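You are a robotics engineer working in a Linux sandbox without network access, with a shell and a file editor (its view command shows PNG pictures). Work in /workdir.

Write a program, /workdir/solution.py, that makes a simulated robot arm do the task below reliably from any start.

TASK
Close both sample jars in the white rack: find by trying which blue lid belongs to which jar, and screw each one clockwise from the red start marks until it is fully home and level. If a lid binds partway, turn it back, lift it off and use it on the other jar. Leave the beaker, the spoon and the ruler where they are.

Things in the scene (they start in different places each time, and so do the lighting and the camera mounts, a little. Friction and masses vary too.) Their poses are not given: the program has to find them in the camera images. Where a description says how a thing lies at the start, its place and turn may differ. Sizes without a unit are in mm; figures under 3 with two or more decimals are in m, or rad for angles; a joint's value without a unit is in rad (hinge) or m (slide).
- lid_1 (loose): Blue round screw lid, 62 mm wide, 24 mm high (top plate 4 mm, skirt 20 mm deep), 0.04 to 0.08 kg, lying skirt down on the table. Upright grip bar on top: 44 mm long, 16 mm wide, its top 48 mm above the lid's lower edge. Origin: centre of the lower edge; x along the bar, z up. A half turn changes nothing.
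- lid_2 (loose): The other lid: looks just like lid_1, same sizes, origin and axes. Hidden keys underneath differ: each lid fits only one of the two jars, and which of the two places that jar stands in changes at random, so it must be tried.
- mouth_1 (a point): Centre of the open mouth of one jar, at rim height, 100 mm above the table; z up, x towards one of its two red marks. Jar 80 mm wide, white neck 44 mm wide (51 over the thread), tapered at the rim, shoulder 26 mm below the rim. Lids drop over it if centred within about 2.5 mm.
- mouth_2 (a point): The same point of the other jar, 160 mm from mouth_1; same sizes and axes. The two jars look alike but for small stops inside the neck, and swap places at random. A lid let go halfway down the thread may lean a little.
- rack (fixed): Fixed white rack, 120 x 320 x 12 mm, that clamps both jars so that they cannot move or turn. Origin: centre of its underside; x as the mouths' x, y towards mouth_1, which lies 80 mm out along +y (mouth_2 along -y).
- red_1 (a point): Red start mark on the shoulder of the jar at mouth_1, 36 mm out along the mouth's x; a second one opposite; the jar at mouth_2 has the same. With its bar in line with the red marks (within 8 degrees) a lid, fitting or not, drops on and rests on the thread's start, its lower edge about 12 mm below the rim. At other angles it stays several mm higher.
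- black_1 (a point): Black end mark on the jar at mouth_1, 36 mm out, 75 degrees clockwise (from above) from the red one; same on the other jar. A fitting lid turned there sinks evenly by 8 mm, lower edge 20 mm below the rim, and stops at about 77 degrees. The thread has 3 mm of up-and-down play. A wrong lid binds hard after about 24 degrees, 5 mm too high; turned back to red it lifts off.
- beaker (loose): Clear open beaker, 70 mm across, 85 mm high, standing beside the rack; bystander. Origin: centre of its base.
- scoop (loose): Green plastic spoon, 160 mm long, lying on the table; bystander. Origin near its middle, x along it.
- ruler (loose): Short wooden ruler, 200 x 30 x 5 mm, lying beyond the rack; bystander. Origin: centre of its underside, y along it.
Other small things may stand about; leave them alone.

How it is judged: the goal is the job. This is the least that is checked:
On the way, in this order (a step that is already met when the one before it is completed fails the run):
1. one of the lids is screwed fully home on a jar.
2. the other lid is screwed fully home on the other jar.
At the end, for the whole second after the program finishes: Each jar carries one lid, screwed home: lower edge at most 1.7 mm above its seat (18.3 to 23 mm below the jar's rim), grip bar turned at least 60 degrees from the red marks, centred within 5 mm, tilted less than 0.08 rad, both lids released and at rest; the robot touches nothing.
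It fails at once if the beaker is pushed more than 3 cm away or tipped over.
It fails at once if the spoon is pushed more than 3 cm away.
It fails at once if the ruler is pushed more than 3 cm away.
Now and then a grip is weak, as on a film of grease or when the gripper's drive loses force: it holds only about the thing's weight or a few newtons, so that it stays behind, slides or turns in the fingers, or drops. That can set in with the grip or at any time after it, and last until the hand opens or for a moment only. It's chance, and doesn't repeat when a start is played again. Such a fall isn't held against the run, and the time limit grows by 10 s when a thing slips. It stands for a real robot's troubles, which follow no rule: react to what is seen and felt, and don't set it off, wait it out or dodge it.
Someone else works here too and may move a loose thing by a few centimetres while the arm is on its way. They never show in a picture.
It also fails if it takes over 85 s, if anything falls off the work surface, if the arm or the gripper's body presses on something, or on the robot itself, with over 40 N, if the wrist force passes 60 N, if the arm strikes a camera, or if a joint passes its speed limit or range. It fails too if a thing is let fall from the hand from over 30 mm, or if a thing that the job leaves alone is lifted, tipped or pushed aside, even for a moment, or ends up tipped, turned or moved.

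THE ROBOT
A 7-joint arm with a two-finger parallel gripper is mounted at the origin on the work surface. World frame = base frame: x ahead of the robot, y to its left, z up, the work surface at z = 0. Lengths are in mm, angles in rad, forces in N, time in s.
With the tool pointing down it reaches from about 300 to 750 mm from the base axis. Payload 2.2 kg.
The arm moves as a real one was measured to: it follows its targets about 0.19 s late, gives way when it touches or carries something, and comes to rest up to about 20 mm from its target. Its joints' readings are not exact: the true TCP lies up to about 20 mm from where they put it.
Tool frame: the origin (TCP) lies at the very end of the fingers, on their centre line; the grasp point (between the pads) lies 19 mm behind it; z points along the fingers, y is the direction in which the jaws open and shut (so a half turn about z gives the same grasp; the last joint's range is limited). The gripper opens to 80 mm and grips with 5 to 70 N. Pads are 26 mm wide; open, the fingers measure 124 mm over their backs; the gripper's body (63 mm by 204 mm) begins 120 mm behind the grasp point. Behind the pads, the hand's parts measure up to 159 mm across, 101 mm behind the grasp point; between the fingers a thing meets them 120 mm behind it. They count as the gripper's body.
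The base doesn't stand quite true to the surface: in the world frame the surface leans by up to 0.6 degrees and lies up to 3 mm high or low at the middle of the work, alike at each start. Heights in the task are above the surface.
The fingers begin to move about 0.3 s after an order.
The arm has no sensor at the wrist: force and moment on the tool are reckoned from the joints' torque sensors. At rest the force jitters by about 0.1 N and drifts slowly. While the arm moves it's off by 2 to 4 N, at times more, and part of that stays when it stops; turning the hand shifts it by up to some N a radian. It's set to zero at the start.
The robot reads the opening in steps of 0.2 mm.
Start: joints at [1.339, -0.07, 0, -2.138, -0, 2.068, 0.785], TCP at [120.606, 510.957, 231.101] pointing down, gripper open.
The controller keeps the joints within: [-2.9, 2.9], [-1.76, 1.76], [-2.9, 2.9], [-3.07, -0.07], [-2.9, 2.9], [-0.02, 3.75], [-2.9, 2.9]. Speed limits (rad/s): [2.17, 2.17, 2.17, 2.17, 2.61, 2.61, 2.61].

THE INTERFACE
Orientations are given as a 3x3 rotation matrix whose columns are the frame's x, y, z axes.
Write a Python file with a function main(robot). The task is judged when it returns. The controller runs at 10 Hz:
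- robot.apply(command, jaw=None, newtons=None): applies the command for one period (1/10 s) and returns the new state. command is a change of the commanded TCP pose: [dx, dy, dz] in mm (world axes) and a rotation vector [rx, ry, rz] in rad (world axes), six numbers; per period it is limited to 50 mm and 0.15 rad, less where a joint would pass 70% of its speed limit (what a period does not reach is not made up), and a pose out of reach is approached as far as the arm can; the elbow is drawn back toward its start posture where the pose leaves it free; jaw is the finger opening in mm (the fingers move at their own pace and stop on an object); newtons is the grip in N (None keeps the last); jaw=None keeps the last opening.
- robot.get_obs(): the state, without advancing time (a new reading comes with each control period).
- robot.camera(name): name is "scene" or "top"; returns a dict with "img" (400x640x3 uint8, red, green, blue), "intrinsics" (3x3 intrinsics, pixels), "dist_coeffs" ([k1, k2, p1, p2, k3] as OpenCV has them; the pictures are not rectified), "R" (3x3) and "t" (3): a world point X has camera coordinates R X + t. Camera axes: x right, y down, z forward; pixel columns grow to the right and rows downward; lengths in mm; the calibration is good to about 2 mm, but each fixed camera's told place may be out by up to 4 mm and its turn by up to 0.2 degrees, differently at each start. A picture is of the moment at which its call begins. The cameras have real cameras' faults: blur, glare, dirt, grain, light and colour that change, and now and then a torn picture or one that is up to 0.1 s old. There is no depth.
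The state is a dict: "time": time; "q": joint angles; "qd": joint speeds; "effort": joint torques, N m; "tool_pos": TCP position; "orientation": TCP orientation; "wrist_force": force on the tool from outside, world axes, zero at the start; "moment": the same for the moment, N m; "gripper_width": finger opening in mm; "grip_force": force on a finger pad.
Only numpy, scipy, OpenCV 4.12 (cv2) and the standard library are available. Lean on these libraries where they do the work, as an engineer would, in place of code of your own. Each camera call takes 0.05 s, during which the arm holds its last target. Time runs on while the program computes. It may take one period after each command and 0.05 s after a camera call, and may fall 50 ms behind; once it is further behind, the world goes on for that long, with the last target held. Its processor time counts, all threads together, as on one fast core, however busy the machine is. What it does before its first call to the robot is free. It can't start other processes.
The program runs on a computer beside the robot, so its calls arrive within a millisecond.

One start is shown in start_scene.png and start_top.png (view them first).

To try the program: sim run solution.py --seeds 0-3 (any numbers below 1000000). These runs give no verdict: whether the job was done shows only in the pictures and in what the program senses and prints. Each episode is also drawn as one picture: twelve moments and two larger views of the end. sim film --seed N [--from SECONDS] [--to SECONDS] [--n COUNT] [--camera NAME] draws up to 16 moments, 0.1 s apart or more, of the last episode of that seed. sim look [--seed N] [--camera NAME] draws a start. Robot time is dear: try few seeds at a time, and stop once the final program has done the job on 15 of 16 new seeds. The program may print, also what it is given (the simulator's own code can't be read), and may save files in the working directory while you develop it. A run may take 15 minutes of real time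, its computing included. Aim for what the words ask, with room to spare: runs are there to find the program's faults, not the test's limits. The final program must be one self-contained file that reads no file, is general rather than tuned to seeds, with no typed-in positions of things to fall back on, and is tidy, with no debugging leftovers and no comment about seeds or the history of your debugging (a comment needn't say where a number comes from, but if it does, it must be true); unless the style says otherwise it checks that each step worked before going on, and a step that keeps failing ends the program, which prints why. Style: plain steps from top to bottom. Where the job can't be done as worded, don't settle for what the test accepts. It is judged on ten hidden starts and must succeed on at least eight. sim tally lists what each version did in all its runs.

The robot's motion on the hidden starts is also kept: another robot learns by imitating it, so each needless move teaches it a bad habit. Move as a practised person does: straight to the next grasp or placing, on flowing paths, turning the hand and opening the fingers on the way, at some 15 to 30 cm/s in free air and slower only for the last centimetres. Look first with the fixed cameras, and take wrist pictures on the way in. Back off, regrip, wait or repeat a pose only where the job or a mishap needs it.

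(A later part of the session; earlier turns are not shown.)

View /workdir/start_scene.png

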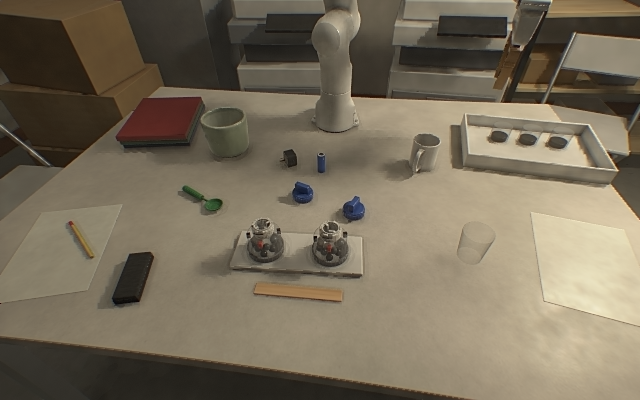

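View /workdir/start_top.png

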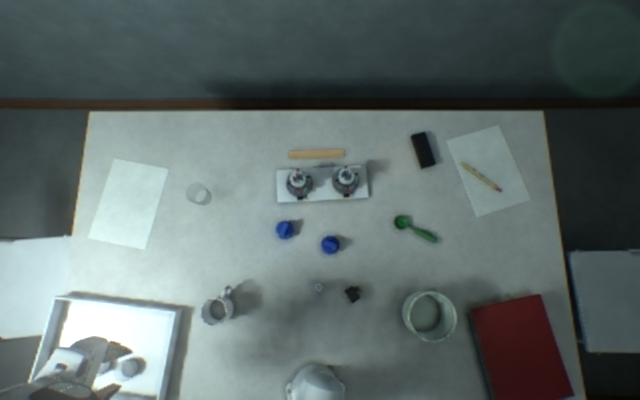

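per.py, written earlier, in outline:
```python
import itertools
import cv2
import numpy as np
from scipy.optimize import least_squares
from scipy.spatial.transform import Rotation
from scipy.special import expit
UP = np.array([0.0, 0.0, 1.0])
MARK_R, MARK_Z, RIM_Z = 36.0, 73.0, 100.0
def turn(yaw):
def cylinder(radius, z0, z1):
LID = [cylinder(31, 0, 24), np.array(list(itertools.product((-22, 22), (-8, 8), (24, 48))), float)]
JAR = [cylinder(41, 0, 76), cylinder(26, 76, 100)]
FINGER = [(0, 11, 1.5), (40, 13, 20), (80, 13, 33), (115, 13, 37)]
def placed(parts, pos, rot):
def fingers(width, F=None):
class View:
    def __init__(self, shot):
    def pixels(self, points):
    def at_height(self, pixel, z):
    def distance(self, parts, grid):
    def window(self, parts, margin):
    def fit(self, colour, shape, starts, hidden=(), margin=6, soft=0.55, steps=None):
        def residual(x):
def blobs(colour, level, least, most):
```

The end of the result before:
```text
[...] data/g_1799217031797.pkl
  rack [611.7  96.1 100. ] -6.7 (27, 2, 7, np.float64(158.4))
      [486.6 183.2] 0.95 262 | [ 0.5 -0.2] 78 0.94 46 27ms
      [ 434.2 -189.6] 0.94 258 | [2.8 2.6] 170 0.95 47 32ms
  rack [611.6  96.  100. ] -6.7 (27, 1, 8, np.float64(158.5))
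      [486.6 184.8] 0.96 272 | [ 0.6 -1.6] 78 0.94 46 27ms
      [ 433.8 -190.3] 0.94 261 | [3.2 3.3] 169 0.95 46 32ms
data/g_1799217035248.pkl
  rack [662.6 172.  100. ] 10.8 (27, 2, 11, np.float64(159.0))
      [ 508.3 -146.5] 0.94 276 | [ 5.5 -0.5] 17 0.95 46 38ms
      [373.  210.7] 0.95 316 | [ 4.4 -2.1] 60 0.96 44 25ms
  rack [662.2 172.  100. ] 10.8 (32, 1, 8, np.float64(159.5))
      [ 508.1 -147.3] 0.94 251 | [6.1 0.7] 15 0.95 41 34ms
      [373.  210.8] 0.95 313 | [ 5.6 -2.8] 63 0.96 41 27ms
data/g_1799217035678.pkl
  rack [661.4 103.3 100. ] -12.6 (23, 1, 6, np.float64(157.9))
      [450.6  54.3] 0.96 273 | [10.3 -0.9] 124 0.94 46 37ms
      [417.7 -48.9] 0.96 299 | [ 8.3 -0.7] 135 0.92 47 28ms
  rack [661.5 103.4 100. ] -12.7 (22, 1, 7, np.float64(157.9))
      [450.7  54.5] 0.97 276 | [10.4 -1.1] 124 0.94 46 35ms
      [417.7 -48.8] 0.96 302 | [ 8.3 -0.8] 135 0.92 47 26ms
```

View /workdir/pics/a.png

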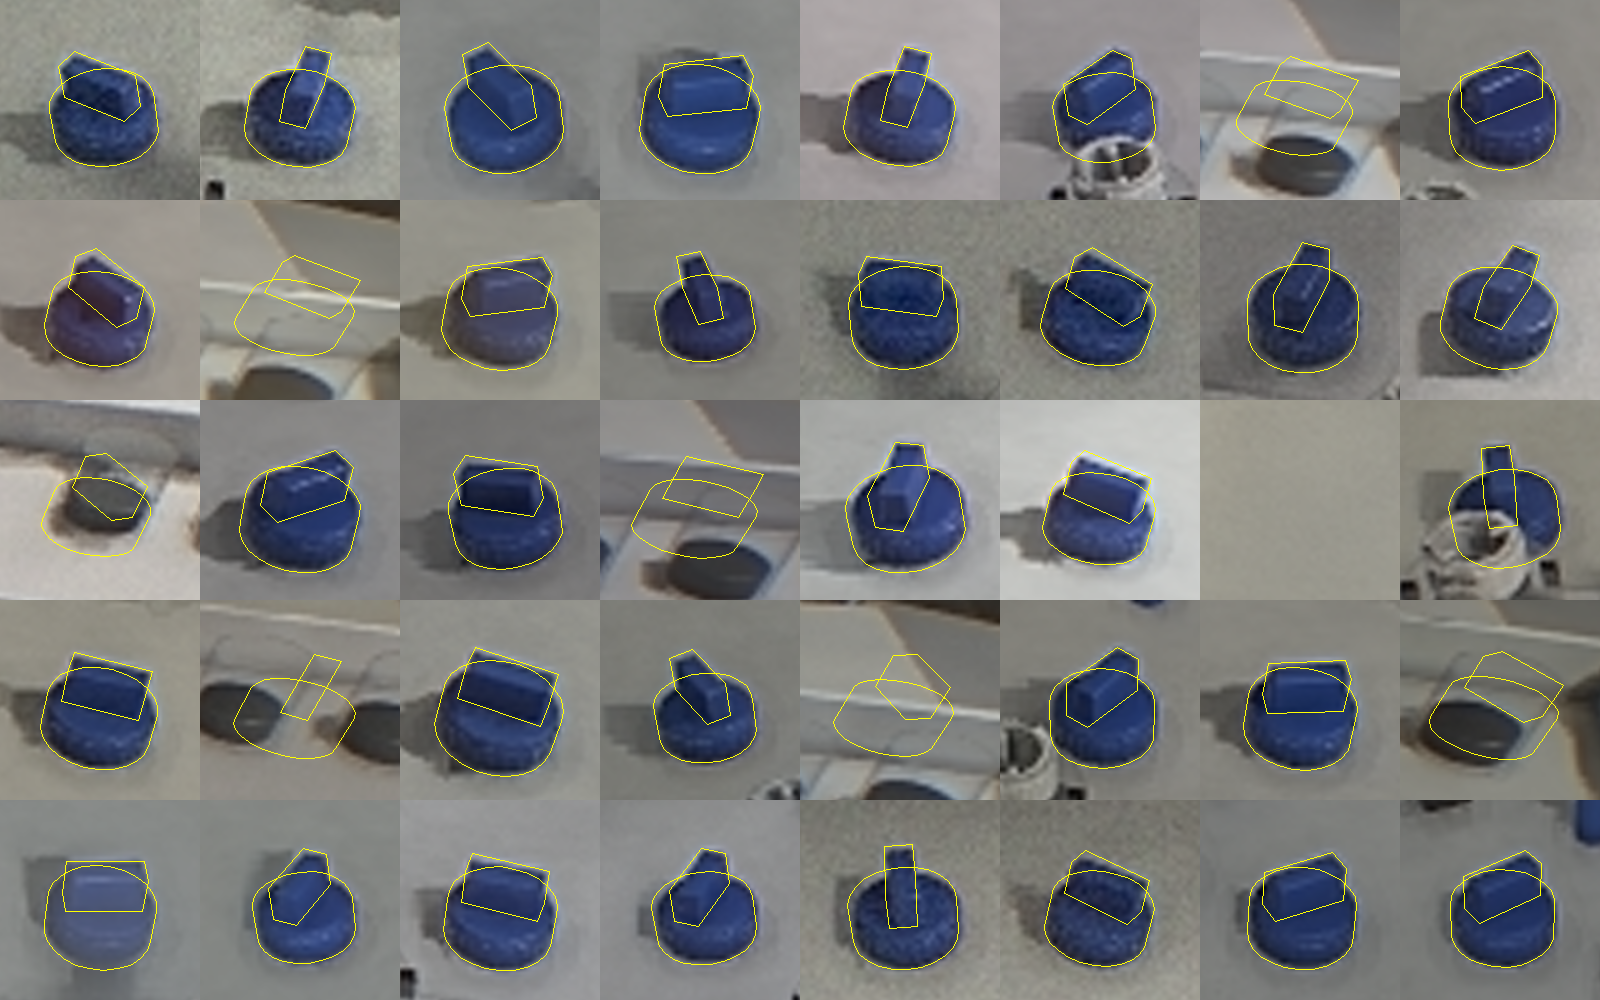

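```bash
cd /workdir; cat > t2.py <<'E'
from per import *
import pickle,glob,time
from scipy.optimize import minimize
np.set_printoptions(suppress=True,linewidth=200,precision=1)
D=[]
for f in sorted(glob.glob('data/e1_*')):
    log,pics=pickle.load(open(f,'rb'))
    D+=[(o,View(s)) for o,s,t in pics[:7]]
def across(v,p):
    r=(p-v.eye);r/=np.linalg.norm(r);a=np.cross(r,UP);a/=np.linalg.norm(a);return np.array([a,np.cross(a,r)])
def run(F,show=False,cut=75):
    out=[];Q=[]
    for o,v in D:
        if not show and o['tool_pos'][0]<200: continue
        B=across(v,o['tool_pos']);P=fingers(o['gripper_width'],F)
        sh=lambda x:placed(P,o['tool_pos']+x@B,o['orientation'])
        hid=placed([np.array(list(itertools.product((-45,45),(-120,120),(-125,-220))),float)],o['tool_pos'],o['orientation'])
        t0=time.time()
        x,q,a=v.fit(v.orange,sh,[np.array([i,j],float) for i in(-10,0,10) for j in (-10,0,10)],hid)
        Q.append(q)
        if show:
            print(o['tool_pos'],x,x@B,'%.2f %.0f'%(q,a),'%.0fms'%((time.time()-t0)*1e3))
            u=v.pixels(o['tool_pos'])[0];X,Y=(u-[35,50]).astype(int)
            im=cv2.warpAffine(np.dstack([v.orange*2]*3)*.5+v.img[...,::-1]*.6,np.array([[5,0,-5.*X],[0,5,-5.*Y]]),(350,320),flags=cv2.INTER_CUBIC).clip(0,255).astype(np.uint8)
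            for part in sh(x): cv2.polylines(im,[cv2.convexHull(((v.pixels(part)-[X,Y])*5).astype(np.int32))],True,(0,255,255))
            out.append(im)
    if show:
        out.append(out[0]*0);cv2.imwrite('pics/a.png',np.vstack([np.hstack(out[i:i+5]) for i in range(0,15,5)]))
    return 1-np.mean(Q)
mk=lambda p:[(0,p[0],p[1]),(35,p[2],p[3]),(75,p[2],p[4]),(120,p[2],p[5])]
r=minimize(lambda p:run(mk(p)),[11,2,13,19,34,37],method='Powell',options=dict(maxfev=130,xtol=.05))
print(r.x,r.fun);run(mk(r.x),True)
E
OMP_NUM_THREADS=1 python3 t2.py
```

View /workdir/pics/a.png

```text
[10.   0.6 12.4 18.4 36.4 33.1] 0.2681324065145295
[120.5 510.5 228.3] [-10.3   2.1] [-4.3 -9.4  1.9] 0.35 38 8ms
[444.2 195.2 146.3] [-2.9  4.7] [-3.1 -2.6  3.8] 0.70 22 10ms
[447.9 197.8 128.5] [ -3.3 -58. ] [ 34.4  -7.2 -46.3] 0.69 6 15ms
[ 443.6 -148.2  126.3] [14.3  4.1] [-7.  12.7  3.3] 0.87 51 9ms
[599.1 -83.6 144.2] [11.  -2.6] [-1.8 11.  -1.9] 0.32 18 11ms
[598.1 -83.2 144.2] [12.4  0.7] [-4.3 11.7  0.5] 0.37 19 10ms
[598.5  81.7 144.4] [3.7 2.2] [-1.7  3.7  1.6] 0.59 20 9ms
[120.5 510.5 228.3] [-8.6 -7.6] [-0.6 -9.  -7.1] 0.52 50 7ms
[444.2 195.2 146.3] [ 0.3 -4.1] [ 2.3  0.  -3.4] 0.96 38 9ms
[447.9 197.8 128.5] [-0.  -2.4] [ 1.4 -0.2 -2. ] 0.97 46 9ms
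[ 443.6 -148.2  126.3] [11.2 -5.2] [-0.6 11.6 -4.3] 0.94 47 9ms
[599.1 -83.6 144.3] [ 9.2 -7.2] [ 1.9 10.2 -5.6] 0.79 40 10ms
[598.1 -83.2 144.2] [10.7 -5.6] [ 0.4 11.3 -4.3] 0.84 49 7ms
[598.5  81.7 144.4] [ 5.4 -3.4] [ 2.1  5.4 -2.6] 0.74 43 11ms
```

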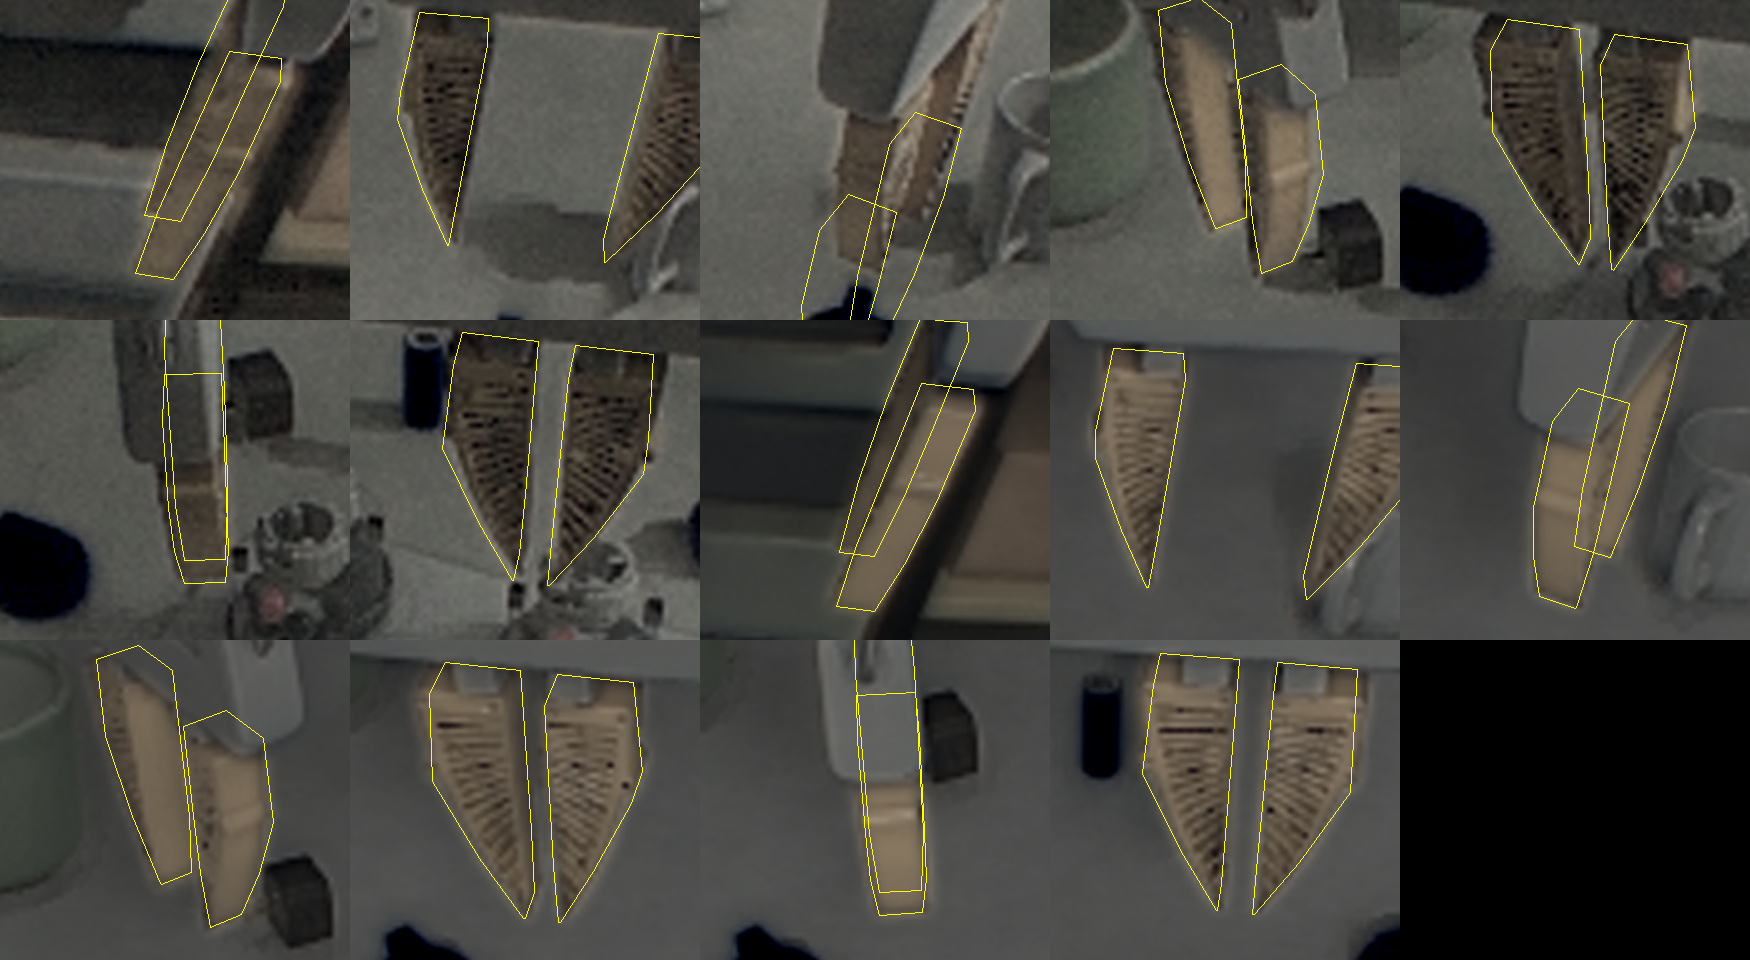

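```bash
cd /workdir; cat > solution.py <<'E'
"""Close two jars with keyed screw lids.  Lengths in mm, angles in rad, forces in N."""
import itertools

import cv2
import numpy as np
from scipy.ndimage import gaussian_filter1d
from scipy.optimize import least_squares
from scipy.spatial.transform import Rotation
from scipy.special import expit

cv2.setNumThreads(1)

UP = np.array([0.0, 0.0, 1.0])
RIM_Z, START_Z, HOME_Z = 100.0, 88.0, 80.0
MARK_R, MARK_Z = 36.0, 70.5
PLATE_Z, BAR_Z, BAR_WIDTH = 24.0, 48.0, 16.0
HOME_TURN = np.radians(77)
OPENING, GRIP = 46.0, 60.0


class Failure(Exception):
    pass


class Mishap(Exception):
    pass


def turn(yaw):
    return Rotation.from_rotvec(yaw * UP).as_matrix()


def down(yaw):
    return turn(yaw) @ np.diag([1.0, -1.0, -1.0])


def half_turns(angle):
    return (angle + np.pi / 2) % np.pi - np.pi / 2


def cylinder(radius, z0, z1):
    angles = np.linspace(0, 2 * np.pi, 24, endpoint=False)
    return np.array([[radius * np.cos(a), radius * np.sin(a), z] for z in (z0, z1) for a in angles])


def box(half_x, half_y, z0, z1):
    return np.array(list(itertools.product((-half_x, half_x), (-half_y, half_y), (z0, z1))), float)


def placed(parts, pos, rot=np.eye(3)):
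    return [part @ rot.T + pos for part in parts]


def fingers(width):
    sections = [(0, 11, 1), (35, 12.5, 18.5), (75, 12.5, 36), (120, 12.5, 34)]
    return [np.array([[x, side * (width / 2 + y), -back] for back, half, thick in sections
                      for x in (-half, half) for y in (0, thick)]) for side in (-1, 1)]


LID = [cylinder(31, 0, PLATE_Z), box(22, 8, PLATE_Z, BAR_Z)]
JAR = [cylinder(41, -100, -24), cylinder(26, -24, 0)]
PALM = [box(45, 120, -220, -110)]


class View:
    def __init__(self, robot, name):
        shot = robot.camera(name)
        self.K, self.dist = np.array(shot["intrinsics"], float), np.array(shot["dist_coeffs"], float)
        self.R, self.t = np.array(shot["R"], float), np.array(shot["t"], float)
        self.rvec, self.eye = cv2.Rodrigues(self.R)[0], -self.R.T @ self.t
        table = np.median(shot["img"][130:320:4, 160:480:4], axis=(0, 1))
        self.img = shot["img"] * (128 / np.maximum(table, 1)).astype(np.float32)
        r, g, b = cv2.split(self.img)
        self.red = r - g
        self.blue = np.maximum(b - (r + g) / 2, -4)
        self.orange = np.clip(150 * (r - b) / (r + b + 20), 0, 50)

    def pixels(self, points):
        points = np.reshape(points, (-1, 3)).astype(float)
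        return cv2.projectPoints(points, self.rvec, self.t, self.K, self.dist)[0][:, 0]

    def at_height(self, pixel, z):
        x, y = cv2.undistortPoints(np.array([[pixel]], float), self.K, self.dist)[0, 0]
        ray = self.R.T @ [x, y, 1]
        return self.eye + ray * (z - self.eye[2]) / ray[2]

    def across(self, point):
        ray = point - self.eye
        side = np.cross(ray, UP)
        axes = np.array([side, np.cross(side, ray)])
        return axes / np.linalg.norm(axes, axis=1, keepdims=True)

    def distance(self, parts, grid):
        best = np.full(len(grid), np.inf)
        for part in parts:
            px = self.pixels(part)
            hull = px[cv2.convexHull(px.astype(np.float32), returnPoints=False)[:, 0]]
            edge = np.roll(hull, -1, 0) - hull
            normal = edge[:, ::-1] * [1, -1] / (np.linalg.norm(edge, axis=1, keepdims=True) + 1e-9)
            best = np.minimum(best, (normal @ grid.T - (normal * hull).sum(1)[:, None]).max(0))
        return best

    def window(self, parts, margin):
        px = self.pixels(np.vstack(parts))
        last = np.array(self.red.shape[::-1]) - 1
        lo = np.clip(px.min(0) - margin, 0, last).astype(int)
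        hi = np.clip(px.max(0) + margin, 0, last).astype(int)
        return np.mgrid[lo[0]:hi[0] + 1, lo[1]:hi[1] + 1].reshape(2, -1).T

    def fit(self, colour, shape, starts, hidden=()):
        grid = self.window([part for start in starts for part in shape(start)], 5)
        grid = grid[self.distance(hidden, grid) > 1.5]
        seen = colour[grid[:, 1], grid[:, 0]].astype(float)
        if np.sum(seen > 15) < 40:
            return starts[0], 0.0
        seen /= np.median(seen[seen > 15])
        shading = np.c_[np.ones(len(grid)), (grid - grid.mean(0)) / 20]

        def misfit(x):
            mask = expit(-self.distance(shape(x), grid) / 0.55)
            basis = np.c_[shading * mask[:, None], 1 - mask]
            prior = np.diag([3.0, 10.0, 10.0, 100.0])
            weights = np.linalg.solve(basis.T @ basis + prior, basis.T @ seen + prior[0])
            return basis @ weights - seen

        origin = min(starts, key=lambda start: np.sum(misfit(start) ** 2)) - 100
        best = least_squares(lambda x: misfit(origin + x), np.full(len(origin), 100.0), loss="soft_l1",
                             f_scale=0.2, diff_step=1e-3, max_nfev=12, ftol=1e-3, xtol=1e-5)
        return origin + best.x, 1 - np.mean(best.fun ** 2) / (seen.var() + 1e-6)

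    def blue_spots(self, least):
        mask = (cv2.GaussianBlur(self.blue, (0, 0), 1) > 20).astype(np.uint8)
        _, _, stats, centres = cv2.connectedComponentsWithStats(mask)
        return [c for c, area in zip(centres[1:], stats[1:, 4]) if least < area < 1500]


def in_reach(p):
    return p[0] > 200 and 250 < np.hypot(p[0], p[1]) < 800


def find_jars(view):
    red = cv2.GaussianBlur(view.red, (0, 0), 1) - cv2.GaussianBlur(view.red, (0, 0), 4)
    peaks = (red == cv2.dilate(red, np.ones((7, 7)))) & (red > 8)
    marks = []
    for v, u in np.argwhere(peaks[5:-5, 5:-5]) + 5:
        r, g, b = view.img[v - 1:v + 2, u - 1:u + 2].mean((0, 1))
        m = cv2.moments(np.maximum(red[v - 5:v + 6, u - 5:u + 6] - 0.3 * red[v, u], 0))
        spot = view.at_height((u - 5 + m["m10"] / m["m00"], v - 5 + m["m01"] / m["m00"]), MARK_Z)
        if r - g > 1.5 * abs(g - b) and in_reach(spot):
            marks.append((red[v, u], spot))
    pairs = [(min(s, t), a, b) for (s, a), (t, b) in itertools.permutations(marks, 2)
             if abs(np.linalg.norm(a - b) - 160) < 6 and a[1] > b[1]]
    if not pairs:
        return None
    _, a, b = max(pairs, key=lambda pair: pair[0])
    yaw = np.arctan2(b[0] - a[0], a[1] - b[1])
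    return np.r_[(a + b) / 2 + turn(yaw) @ [-MARK_R, 0, RIM_Z - MARK_Z], yaw]


def fit_lid(view, spots, hidden):
    def shape(x):
        return placed(LID, np.r_[x[:2], spots[0][2]], turn(x[2] / 30))
    yaws = np.arange(8) * np.pi / 8 * 30
    x, score = view.fit(view.blue, shape, [np.r_[s[:2], yaw] for s in spots for yaw in yaws[::2]], hidden)
    x, score = view.fit(view.blue, shape, [x + [0, 0, yaw] for yaw in yaws], hidden)
    return np.r_[x[:2], spots[0][2]], x[2] / 30, score


class Lid:
    def __init__(self, pos, yaw):
        self.pos, self.yaw = pos, yaw

    def parts(self):
        return placed(LID, self.pos, turn(self.yaw))


class Arm:
    RESPONSE = np.array([0.02, 0.25, 0.42, 0.25, 0.06])

    def __init__(self, robot):
        self.robot, self.obs = robot, robot.get_obs()
        self.goal = self.measured(0.0)
        self.goal[3:5] = 0
        self.orders = [self.goal.copy()] * len(self.RESPONSE)
        self.trim = np.zeros(6)
        self.error, self.cov = np.zeros(3), np.eye(3) * 8.0 ** 2
        self.held = np.zeros(3)
        self.jaw, self.holding = None, False

    def measured(self, near):
        rot = np.array(self.obs["orientation"])
        yaw = near + (np.arctan2(rot[1, 0], rot[0, 0]) - near + np.pi) % (2 * np.pi) - np.pi
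        return np.r_[self.obs["tool_pos"], rot[1, 2], -rot[0, 2], yaw]

    @property
    def yaw(self):
        return self.measured(self.goal[5])[5]

    @property
    def tcp(self):
        return self.obs["tool_pos"] + self.error

    @property
    def point(self):
        return self.tcp + down(self.yaw) @ self.held

    @property
    def target(self):
        return self.goal[:3] + self.error + down(self.goal[5]) @ self.held

    def observe(self, axes, miss, sigma):
        axes = np.atleast_2d(axes)
        gain = self.cov @ axes.T @ np.linalg.inv(axes @ self.cov @ axes.T + sigma ** 2 * np.eye(len(axes)))
        self.error = self.error + gain @ np.atleast_1d(miss)
        self.cov = self.cov - gain @ axes @ self.cov

    def step(self, point, yaw, trim=0.35):
        self.goal = np.r_[point - self.error - down(yaw) @ self.held, 0, 0, yaw]
        last = self.orders[0]
        limit = np.array([40, 40, 40, 0.03, 0.03, 0.14])
        order = last + np.clip(self.goal + self.trim - last, -limit, limit)
        old, new = (Rotation.from_rotvec([o[3], o[4], 0]) * Rotation.from_rotvec(o[5] * UP) for o in (last, order))
        self.obs = self.robot.apply(np.r_[order[:3] - last[:3], (new * old.inv()).as_rotvec()], self.jaw, GRIP)
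        self.orders = [order] + self.orders[:-1]
        self.trim += trim * (self.RESPONSE @ self.orders - self.measured(yaw) - self.trim)
        if self.holding and self.obs["gripper_width"] < BAR_WIDTH - 5:
            raise Mishap("the lid slipped out of the fingers")

    def travel(self, corners, yaw, end_speed=0.0, speed=280.0, accel=600.0):
        corners = np.array([self.target, *corners])
        ends = np.r_[0, np.cumsum(np.linalg.norm(np.diff(corners, axis=0), axis=1) + 1e-6)]
        along = np.linspace(-80, ends[-1] + 80, int(ends[-1]) + 161)
        mirrored = np.where(along < 0, -along, np.minimum(along, 2 * ends[-1] - along))

        def line(s):
            return np.transpose([np.interp(s, ends, c) for c in corners.T])
        path = gaussian_filter1d(2 * line(along) - line(mirrored), 18, axis=0)[80:-80]
        s = np.r_[0, np.cumsum(np.linalg.norm(np.diff(path, axis=0), axis=1))]
        yaw0 = self.goal[5]
        speed = min(speed, 0.85 * 0.8 * s[-1] / (abs(yaw - yaw0) + 1e-6))
        v = np.minimum(speed, np.sqrt(np.minimum(2 * accel * s, end_speed ** 2 + 2 * accel * (s[-1] - s))))
        t = np.r_[0, np.cumsum(2 * np.diff(s) / (v[1:] + v[:-1]))]
        self.cov = self.cov + np.eye(3) * (0.03 * np.linalg.norm(corners[-1] - corners[0])) ** 2
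        for now in np.linspace(0, t[-1], int(np.ceil(t[-1] * 10)) + 1)[1:]:
            u = np.clip((now / t[-1] - 0.12) / 0.85, 0, 1)
            self.step(np.array([np.interp(now, t, c) for c in path.T]), yaw0 + (yaw - yaw0) * u * u * (3 - 2 * u))

    def parts(self):
        return placed(fingers(self.obs["gripper_width"]) + PALM, self.tcp, self.obs["orientation"])


class Job:
    def __init__(self, robot):
        self.robot, self.arm = robot, Arm(robot)
        self.mouths, self.red_yaw, self.lids = [], 0.0, []

    def obstacles(self, lid):
        return ([part for mouth in self.mouths for part in placed(JAR, mouth)]
                + [part for other in self.lids if other is not lid for part in other.parts()])

    def survey(self):
        views = [View(self.robot, "scene") for _ in range(3)]
        racks = [rack for rack in map(find_jars, views) if rack is not None]
        if not racks:
            raise Failure("the jars' red marks are not to be seen")
        *centre, self.red_yaw = np.median(racks, axis=0)
        self.mouths = [centre + turn(self.red_yaw) @ [0, y, 0] for y in (80, -80)]
        top = View(self.robot, "top")
        spots = [top.at_height(spot, PLATE_Z) * [1, 1, 0] for spot in top.blue_spots(100)]
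        fits = [fit_lid(views[-1], [spot], self.obstacles(None)) for spot in spots if in_reach(spot)]
        fits = sorted((f for f in fits if f[2] > 0.75), key=lambda f: -f[2])[:2]
        if len(fits) < 2:
            raise Failure("two lids are not to be seen")
        self.lids = [Lid(pos, yaw) for pos, yaw, _ in sorted(fits, key=lambda f: -f[0][1])]
        print("jars", self.mouths, self.red_yaw, fits)

    def see_fingers(self, view, hidden):
        arm = self.arm
        axes, rot = view.across(arm.tcp), arm.obs["orientation"]
        parts = fingers(arm.obs["gripper_width"])
        starts = [np.array(s, float) for s in itertools.product((-10, 0, 10), repeat=2)]
        miss, score = view.fit(view.orange, lambda x: placed(parts, arm.tcp + x @ axes, rot), starts,
                               hidden + placed(PALM, arm.tcp, rot))
        print("   fingers", miss, round(score, 2), "err", arm.error)
        if score > 0.6:
            arm.cov = arm.cov + axes.T @ axes * 2.0
            arm.observe(axes, miss, 1.0)
        return score > 0.6

    def see_lying_lid(self, view, lid):
        spots = [view.at_height(spot, lid.pos[2] + 20) - 20 * UP for spot in view.blue_spots(40)]
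        spots = [lid.pos] + [s for s in spots if 8 < np.linalg.norm(s - lid.pos) < 70]
        pos, yaw, score = fit_lid(view, spots, self.obstacles(lid) + self.arm.parts())
        print("   lid", pos - lid.pos, round(half_turns(yaw - lid.yaw), 2), round(score, 2))
        if score > 0.75:
            lid.pos, lid.yaw = pos, lid.yaw + half_turns(yaw - lid.yaw)

    def see_held_lid(self, lid):
        arm, view = self.arm, View(self.robot, "scene")
        axes = view.across(arm.point)
        hidden = arm.parts() + [part for other in self.lids if other is not lid for part in other.parts()]
        starts = [np.array([0, y], float) for y in (-16, -8, 0, 8)]
        miss, score = view.fit(view.blue, lambda x: placed(LID, arm.point + x @ axes, turn(arm.yaw)), starts, hidden)
        print("   held", miss, round(score, 2), "err", arm.error, "at", arm.point)
        if score > 0.7:
            arm.cov = arm.cov + axes.T @ axes * 1.0
            arm.observe(axes, miss, 0.7)
        return score > 0.7

    def lower(self, aim, look, gate, floor):
        arm, forces = self.arm, [self.arm.obs["wrist_force"][2]]
        for n in range(80):
            spot, yaw = aim()
            height = arm.target[2] - spot[2]
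            if n % 3 == 0 and arm.point[2] - spot[2] > gate - 5:
                look()
                spot, yaw = aim()
            shift = (spot - arm.target) * [1, 1, 0]
            off = np.linalg.norm((spot - arm.point)[:2])
            sink = np.clip(0.25 * (height - 6), 2.0, 8.0)
            if height < gate + 5 and off > 2.0 + 0.15 * gate and height > gate - 5:
                sink = 0.0
            shift *= min(1.0, 12.0 / (np.linalg.norm(shift) + 1e-9))
            free = arm.point[2] - spot[2] > 10
            arm.step(arm.target + shift - sink * UP, arm.goal[5] + np.clip(yaw - arm.goal[5], -0.1, 0.1),
                     0.35 * np.array([1, 1, 1, 1, 1, 1]) * (1 if free else 0))
            forces.append(arm.obs["wrist_force"][2])
            if forces[-1] - np.median(forces[-12:]) > 4.0:
                return
            if arm.point[2] < floor:
                break
        raise Mishap("nothing was felt where it should be")

    def settle(self, spot, yaw, steps, trim=0.0):
        for _ in range(steps):
            self.arm.step(spot, yaw, trim)

    def pick(self, lid):
        arm = self.arm
        options = [lid.yaw + k * np.pi for k in range(-3, 4)]
        azimuth = np.arctan2(lid.pos[1], lid.pos[0])
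        lid.yaw = min((y for y in options if abs(azimuth + np.pi / 4 - y) < 2.5),
                      key=lambda y: abs(y - arm.yaw) + 1.5 * abs(y - self.red_yaw))
        arm.jaw = OPENING
        over = np.r_[lid.pos[:2], 150]
        rise = [np.r_[arm.target[:2], 155]] if arm.target[2] < 150 else []
        arm.travel(rise + [over, lid.pos + 95 * UP], lid.yaw, 80)

        def look():
            view = View(self.robot, "scene")
            self.see_fingers(view, self.obstacles(lid) + lid.parts())
            self.see_lying_lid(view, lid)
        self.lower(lambda: (lid.pos + PLATE_Z * UP, lid.yaw), look, 35, lid.pos[2] + 2)
        print(arm.obs["time"], "touch", arm.point, arm.error)
        arm.observe(UP, lid.pos[2] + PLATE_Z - arm.point[2], 0.3)
        self.settle(arm.point + 1.5 * UP, lid.yaw, 1)
        look()
        print("after", arm.point - lid.pos, arm.error)
        arm.jaw = 0.0
        self.settle(lid.pos + (PLATE_Z + 1.5) * UP, lid.yaw, 9, 0.2)
        print(arm.obs["time"], "grip", arm.obs["gripper_width"], arm.obs["grip_force"], arm.point - lid.pos)
        arm.held = down(arm.yaw).T @ (lid.pos - arm.tcp) * [1, 0, 1]
        arm.holding = True

    def seat(self, lid, mouth):
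        arm = self.arm
        arm.travel([np.r_[arm.target[:2], 150], mouth + 50 * UP, mouth + 25 * UP], self.red_yaw, 50)
        for _ in range(4):
            self.lower(lambda: (mouth, self.red_yaw), lambda: self.see_held_lid(lid), 10, HOME_Z - 8)
            print(arm.obs["time"], "touch", arm.point - mouth, arm.error, arm.obs["wrist_force"])
            self.settle(arm.point - 2 * UP, self.red_yaw, 2)
            self.see_held_lid(lid)
            print("after", arm.point - mouth, arm.error)
            if arm.point[2] < START_Z + 4:
                return
            arm.observe(UP, RIM_Z - 1 - arm.point[2], 0.5)
            self.settle(mouth + 4 * UP, self.red_yaw, 4, 0.2)
        raise Failure("the lid does not drop over the neck")

    def screw(self, lid, mouth):
        arm = self.arm
        start, m0 = arm.point, arm.obs["moment"][2]
        angle = 0.0
        while angle < HOME_TURN + 0.4:
            angle += 0.06
            turned = self.red_yaw - arm.yaw
            arm.step(start - (2 + 8 * min(turned / HOME_TURN, 1)) * UP, self.red_yaw - angle, 0)
            turned = self.red_yaw - arm.yaw
            lag = arm.yaw - (arm.RESPONSE @ arm.orders)[5] + arm.trim[5]
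            print("    %.1f lag %.3f M %.2f w %.1f g %.0f" % (np.degrees(turned), lag, arm.obs["moment"][2] - m0, arm.obs["gripper_width"], arm.obs["grip_force"]), arm.point - mouth, arm.obs["wrist_force"])
            if lag > 0.08:
                break
        if turned > np.radians(60):
            self.settle(arm.point, arm.yaw, 2)
            return True
        for angle in np.linspace(turned, 0, 7):
            arm.step(start - (8 * angle / HOME_TURN) * UP, self.red_yaw - angle, 0)
        self.settle(start, self.red_yaw, 2)
        return False

    def release(self, lid, mouth):
        arm = self.arm
        lid.pos, lid.yaw = np.r_[mouth[:2], HOME_Z], arm.yaw
        arm.holding, arm.held, arm.jaw = False, np.zeros(3), OPENING
        self.settle(arm.target, arm.goal[5], 5)


def main(robot):
    np.set_printoptions(precision=1, suppress=True)
    job = Job(robot)
    job.survey()
    mouths = list(job.mouths)
    for lid in job.lids:
        job.pick(lid)
        mouths.sort(key=lambda m: np.linalg.norm(m - lid.pos))
        for i, mouth in enumerate(mouths):
            job.seat(lid, mouth)
            if job.screw(lid, mouth):
                job.release(lid, mouths.pop(i))
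                break
    job.arm.travel([job.arm.target + 80 * UP], job.arm.goal[5])
    job.settle(job.arm.target, job.arm.goal[5], 3)
    view = View(robot, "scene")
    for lid in job.lids:
        pos, yaw, score = fit_lid(view, [lid.pos], job.arm.parts())
        print("final", pos - lid.pos, np.degrees(half_turns(job.red_yaw - yaw - 1) + 1), score)
E
cat > wrap.txt <<'E'

_main = main
def main(robot):
    import pickle, time, traceback
    log = []
    class P:
        def apply(s, c, jaw=None, newtons=None):
            o = robot.apply(c, jaw, newtons); log.append(('a', np.array(c), jaw, o)); return o
        def get_obs(s): return robot.get_obs()
        def camera(s, n):
            o = robot.get_obs(); c = robot.camera(n); log.append(('c', n, c, o)); return c
    try: _main(P())
    except Exception: print(traceback.format_exc())
    e = log[0][2]['t']
    name = 'data/r_%d_%d.pkl' % (time.time() % 1e6, abs(e[0] * 100))
    pickle.dump(log, open(name, 'wb')); print(name)
E
cat > run.sh <<'E'
cat solution.py wrap.txt > dev.py; sim run dev.py --seeds $1
E
sh run.sh 0-1
```

```text
seed 0: ran (26.8 s)
  peaks (forces smoothed over 0.04 s; joint_speed as a share of its limit): {'wrist_N': 8.76, 'joint_speed': 0.5}
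  printed:
    jars [array([535.6, 111. , 100. ]), array([497.3, -44.3, 100. ])] -0.24227352481529582 [(array([ 468.4, -214.9,    0. ]), np.float64(1.2483615437170679), np.float64(0.9419219720415847)), (array([396.3, 197. ,   0. ]), np.float64(-0.19570743163577664), np.float64(0.9274887040716062))]
       fingers [-3.3 10.6] 0.9 err [0. 0. 0.]
       lid [-0.3  0.   0. ] -0.0 0.93
       fingers [-0.3 -0.9] 0.87 err [-6.4 -2.6  8.6]
       lid [0.3 0.2 0. ] 0.02 0.92
       fingers [-0.1  0.2] 0.88 err [-4.9 -3.   9. ]
       lid [-2.2  0.1  0. ] 0.02 0.9
    4.55 touch [397.2 198.8  35.2] [-5.2 -3.1  8.9]
       fingers [-0.8 -0.1] 0.87 err [-19.7  -1.6  -2.3]
       lid [-1.7  4.1  0. ] 0.15 0.89
    after [-9.3 -1.3 23.8] [-19.6  -2.1  -2.4]
    5.6 grip 14.229000000000001 26.875427064477933 [ 0.8  1.1 24.2]
       held [ 4.3 -6.8] 0.88 err [-19.6  -2.1  -2.4] at [521.6 110.7 139.2]
       held [-0.1 -1.1] 0.93 err [-15.3   2.2  -7.5] at [534.8 110.4 109.2]
       held [0.6 0.4] 0.93 err [-14.2   2.1  -7.6] at [538.6 110.6 109.6]
       held [0.1 0.1] 0.93 err [-14.5   2.5  -7.4] at [538.5 111.4 108.1]
    9.2 touch [ 1.7  0.5 -5.1] [-14.5   2.6  -7.4] [ 3.1 -9.8  3.5]
       held [-0.5 -0.1] 0.93 err [-14.5   2.6  -7.4] at [537.4 111.6  94.8]
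    after [ 1.9  0.3 -5.2] [-14.5   2.2  -7.5]
    10.65 touch [ 4.5  1.4 -1.4] [-10.    2.2  -3.3] [ 4.8 -9.   4.8]
       held [-0.   0.3] 0.93 err [-10.    2.2  -3.3] at [540.3 112.5  98.6]
    after [ 4.5  1.4 -1.3] [-10.1   2.2  -3.2]
    12.0 touch [ 1.8  1.3 -1.3] [-10.1   2.2  -3. ] [ 5.5 -9.   3.2]
       held [0.  0.4] 0.93 err [-10.1   2.2  -3. ] at [537.6 112.4  98.7]
    after [ 1.7  1.4 -1.1] [-10.3   2.3  -2.9]
    14.05 touch [ -3.5   0.6 -11.4] [-10.3   2.3  -2.8] [ 3.7 -8.   3.2]
       held [-0.6  0.1] 0.92 err [-10.3   2.3  -2.8] at [532.3 111.8  88.6]
    after [ -3.4   0.4 -11.4] [-10.3   1.8  -2.8]
        0.0 lag 0.001 M -0.03 w 14.1 g 27 [ -3.5   0.8 -11.3] [ 5.  -8.6  1. ]
        0.4 lag 0.011 M 0.01 w 14.1 g 27 [ -3.5   0.7 -11.3] [ 4.8 -7.8  1.4]
        2.4 lag 0.017 M -0.06 w 14.1 g 27 [ -3.4   0.6 -11.3] [ 5.5 -9.2 -0.7]
        5.2 lag 0.024 M -0.06 w 14.1 g 27 [ -3.5   0.7 -11.3] [ 5.3 -9.  -1.7]
        8.4 lag 0.028 M -0.12 w 14.1 g 27 [ -3.5   0.7 -11.4] [  6.  -10.   -0.9]
        11.8 lag 0.030 M -0.13 w 14.1 g 27 [ -3.5   0.7 -11.4] [  5.7 -10.4  -1.1]
        15.2 lag 0.030 M -0.08 w 14.1 g 27 [ -3.6   0.7 -11.5] [ 4.6 -9.8 -1.4]
        18.6 lag 0.031 M -0.10 w 14.1 g 27 [ -3.3   0.8 -11.5] [ 5.  -7.9 -0. ]
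        22.0 lag 0.032 M -0.15 w 14.1 g 27 [ -2.5   1.4 -11.2] [ 5.8 -9.1  0.2]
        25.3 lag 0.033 M -0.14 w 14.1 g 27 [ -1.7   2.  -11. ] [ 6.1 -9.9 -1.1]
        28.6 lag 0.037 M 0.14 w 12.7 g 60 [ -1.4   2.2 -10.9] [ 5.1 -9.6 -1.9]
        31.5 lag 0.045 M 0.42 w 12.7 g 61 [ -1.3   2.5 -10.8] [  4.9 -10.4  -1.7]
        34.3 lag 0.056 M 0.71 w 12.9 g 62 [ -1.2   2.6 -10.9] [  5.8 -11.1  -1.7]
        37.1 lag 0.068 M 1.02 w 13.0 g 64 [ -1.1   2.8 -10.9] [  6.1 -10.1  -0.8]
        39.9 lag 0.079 M 1.28 w 13.2 g 67 [ -1.    2.9 -10.9] [  4.7 -11.2  -2.2]
        42.7 lag 0.090 M 1.40 w 13.5 g 64 [ -1.    3.  -10.9] [  2.7 -10.8   0.1]
       held [ 2.4 -2. ] 0.9 err [-10.3   1.8  -2.8] at [496.5 -38.4 142.7]
       held [-0.1  0.3] 0.89 err [-9.6  4.4 -4.3] at [489.4 -38.1 121.8]
       held [-0.4 -0.5] 0.93 err [-9.8  4.3 -4.2] at [492.6 -39.4 118.8]
       held [-0.3  0.1] 0.94 err [-9.5  4.  -4.4] at [493.9 -42.9 114.4]
       held [ 0.2 -0.3] 0.94 err [-9.5  3.8 -4.3] at [495.1 -43.7 111.7]
       held [-0.   0.1] 0.94 err [-9.3  4.  -4.5] at [496.5 -44.6 105.1]
    20.3 touch [ 1.1 -0.9 -3. ] [-9.4  4.  -4.4] [ 3.8 -8.5  3.3]
       held [-0.1 -0. ] 0.93 err [-9.4  4.  -4.4] at [498.4 -45.3  97. ]
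    after [ 1.2 -1.  -3. ] [-9.4  3.9 -4.5]
    21.85 touch [ 3.6 -0.7 -1.1] [-7.1  4.4 -2.5] [ 3.7 -7.4  6.6]
       held [ 0.1 -0. ] 0.94 err [-7.1  4.4 -2.5] at [500.9 -45.1  99. ]
    after [ 3.7 -0.7 -1. ] [-7.1  4.4 -2.5]
    23.3 touch [ 3.7 -1.4 -1. ] [-7.1  4.4 -2.5] [ 4.9 -7.8  4.4]
       held [-0.  -0.2] 0.93 err [-7.1  4.4 -2.5] at [501.  -45.8  99. ]
    after [ 3.9 -1.5 -1. ] [-7.   4.4 -2.6]
    24.85 touch [ 3.7 -1.5 -1.1] [-7.   4.4 -2.5] [ 4.7 -8.2  5. ]
       held [0.1 0.2] 0.94 err [-7.   4.4 -2.5] at [501.1 -45.9  99. ]
    after [ 3.7 -1.6 -0.9] [-7.2  4.4 -2.4]
    Traceback (most recent call last):
      File "/workdir/dev.py", line 438, in main
        try: _main(P())
             ~~~~~^^^^^
      File "/workdir/dev.py", line 417, in main
        job.seat(lid, mouth)
        ~~~~~~~~^^^^^^^^^^^^
      File "/workdir/dev.py", line 378, in seat
        raise Failure("the lid does not drop over the neck")
    program.Failure: the lid does not drop over the neck
    
    data/r_217571_10009.pkl
seed 1: ran (18.35 s)
  peaks (forces smoothed over 0.04 s; joint_speed as a share of its limit): {'wrist_N': 6.08, 'joint_speed': 0.52}
  printed:
    jars [array([665. ,  84.8, 100. ]), array([701.2, -71. , 100. ])] 0.22797052083528405 [(array([ 539. , -164.7,    0. ]), np.float64(0.8111358040744273), np.float64(0.950000689701657)), (array([508.4, 184.5,   0. ]), np.float64(1.9339083908997678), np.float64(0.9431309854384972))]
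       fingers [1.6 1.4] 0.97 err [0. 0. 0.]
       lid [ 0.1 -0.   0. ] -0.09 0.94
       fingers [-0.2  0.3] 0.95 err [-0.6  1.7  1.1]
       lid [-1.4  0.3  0. ] 0.24 0.93
       fingers [-0.1 -0.1] 0.97 err [-1.5  1.7  0.7]
       lid [-0.4  0.6  0. ] 0.17 0.93
    4.45 touch [507.  187.2  28.6] [-1.3  1.6  0.8]
       fingers [-0.5  0.3] 0.96 err [-6.7  2.3 -3.8]
       lid [-0.6  1.7  0. ] -0.74 0.94
    after [-4.4  0.7 24. ] [-6.9  2.  -3.7]
    5.5 grip 13.770000000000001 59.63388204574585 [-1.1 -1.5 25.7]
       held [4.6 7.1] 0.92 err [-6.9  2.  -3.7] at [654.8  88.8 141.7]
       held [0.  0.6] 0.86 err [-11.8   6.6   1.3] at [661.5  85.  121.2]
       held [-0.1  0.3] 0.85 err [-12.4   6.6   1.4] at [661.9  86.9 118.3]
       held [ 0.2 -0. ] 0.85 err [-12.6   6.5   1.5] at [666.   87.  117.5]
       held [-0.1  0.2] 0.85 err [-12.6   6.7   1.5] at [668.3  88.4 110.1]
       held [0.1 0. ] 0.85 err [-12.7   6.7   1.5] at [668.   87.2 107.6]
       held [-0.1  0.1] 0.85 err [-12.8   6.7   1.5] at [668.1  87.  106.8]
       held [0.  0.2] 0.85 err [-12.8   6.7   1.6] at [668.   86.8 106.4]
       held [-0.  0.] 0.85 err [-12.9   6.7   1.7] at [667.9  86.9 106.2]
       held [-0.  0.] 0.85 err [-12.9   6.7   1.7] at [667.9  86.9 106. ]
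       held [-0.  0.] 0.85 err [-12.9   6.7   1.7] at [667.9  86.9 105.8]
       held [-0.1  0. ] 0.85 err [-13.    6.6   1.7] at [667.9  86.9 105.7]
       held [-0. -0.] 0.85 err [-13.    6.6   1.7] at [667.9  86.9 105.6]
       held [-0.  0.] 0.84 err [-13.    6.6   1.7] at [667.9  87.  105.5]
       held [0. 0.] 0.84 err [-13.    6.5   1.7] at [667.9  87.  105.4]
       held [ 0. -0.] 0.85 err [-13.    6.6   1.8] at [667.9  87.  105.3]
       held [0. 0.] 0.85 err [-13.    6.6   1.8] at [667.9  87.  105.3]
       held [-0.  0.] 0.85 err [-13.    6.6   1.8] at [667.9  87.  105.3]
       held [-0. -0.] 0.85 err [-13.    6.6   1.8] at [667.9  87.  105.2]
       held [-0.  0.] 0.84 err [-13.    6.6   1.8] at [667.9  87.  105.2]
       held [0. 0.] 0.84 err [-13.    6.5   1.8] at [667.9  87.  105.2]
       held [0. 0.] 0.85 err [-13.    6.6   1.8] at [667.8  87.  105.2]
       held [0. 0.] 0.84 err [-13.    6.6   1.8] at [667.8  87.  105.2]
       held [ 0. -0.] 0.85 err [-13.    6.6   1.8] at [667.8  87.  105.2]
       held [ 0. -0.] 0.85 err [-13.    6.6   1.8] at [667.8  87.  105.1]
       held [0. 0.] 0.84 err [-13.    6.6   1.8] at [667.8  87.  105.1]
       held [0. 0.] 0.84 err [-13.    6.6   1.8] at [667.8  87.  105.1]
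    Traceback (most recent call last):
      File "/workdir/dev.py", line 438, in main
        try: _main(P())
             ~~~~~^^^^^
      File "/workdir/dev.py", line 417, in main
        job.seat(lid, mouth)
        ~~~~~~~~^^^^^^^^^^^^
      File "/workdir/dev.py", line 369, in seat
        self.lower(lambda: (mouth, self.red_yaw), lambda: self.see_held_lid(lid), 10, HOME_Z - 8)
        ~~~~~~~~~~^^^^^^^^^^^^^^^^^^^^^^^^^^^^^^^^^^^^^^^^^^^^^^^^^^^^^^^^^^^^^^^^^^^^^^^^^^^^^^^
      File "/workdir/dev.py", line 332, in lower
        raise Mishap("nothing was felt where it should be")
    program.Mishap: nothing was felt where it should be
    
    data/r_217556_6073.pkl
seed 0 drawn, picture: /workdir/pics/film_20_0.png
seed 1 drawn, picture: /workdir/pics/film_20_1.png
2 run
```

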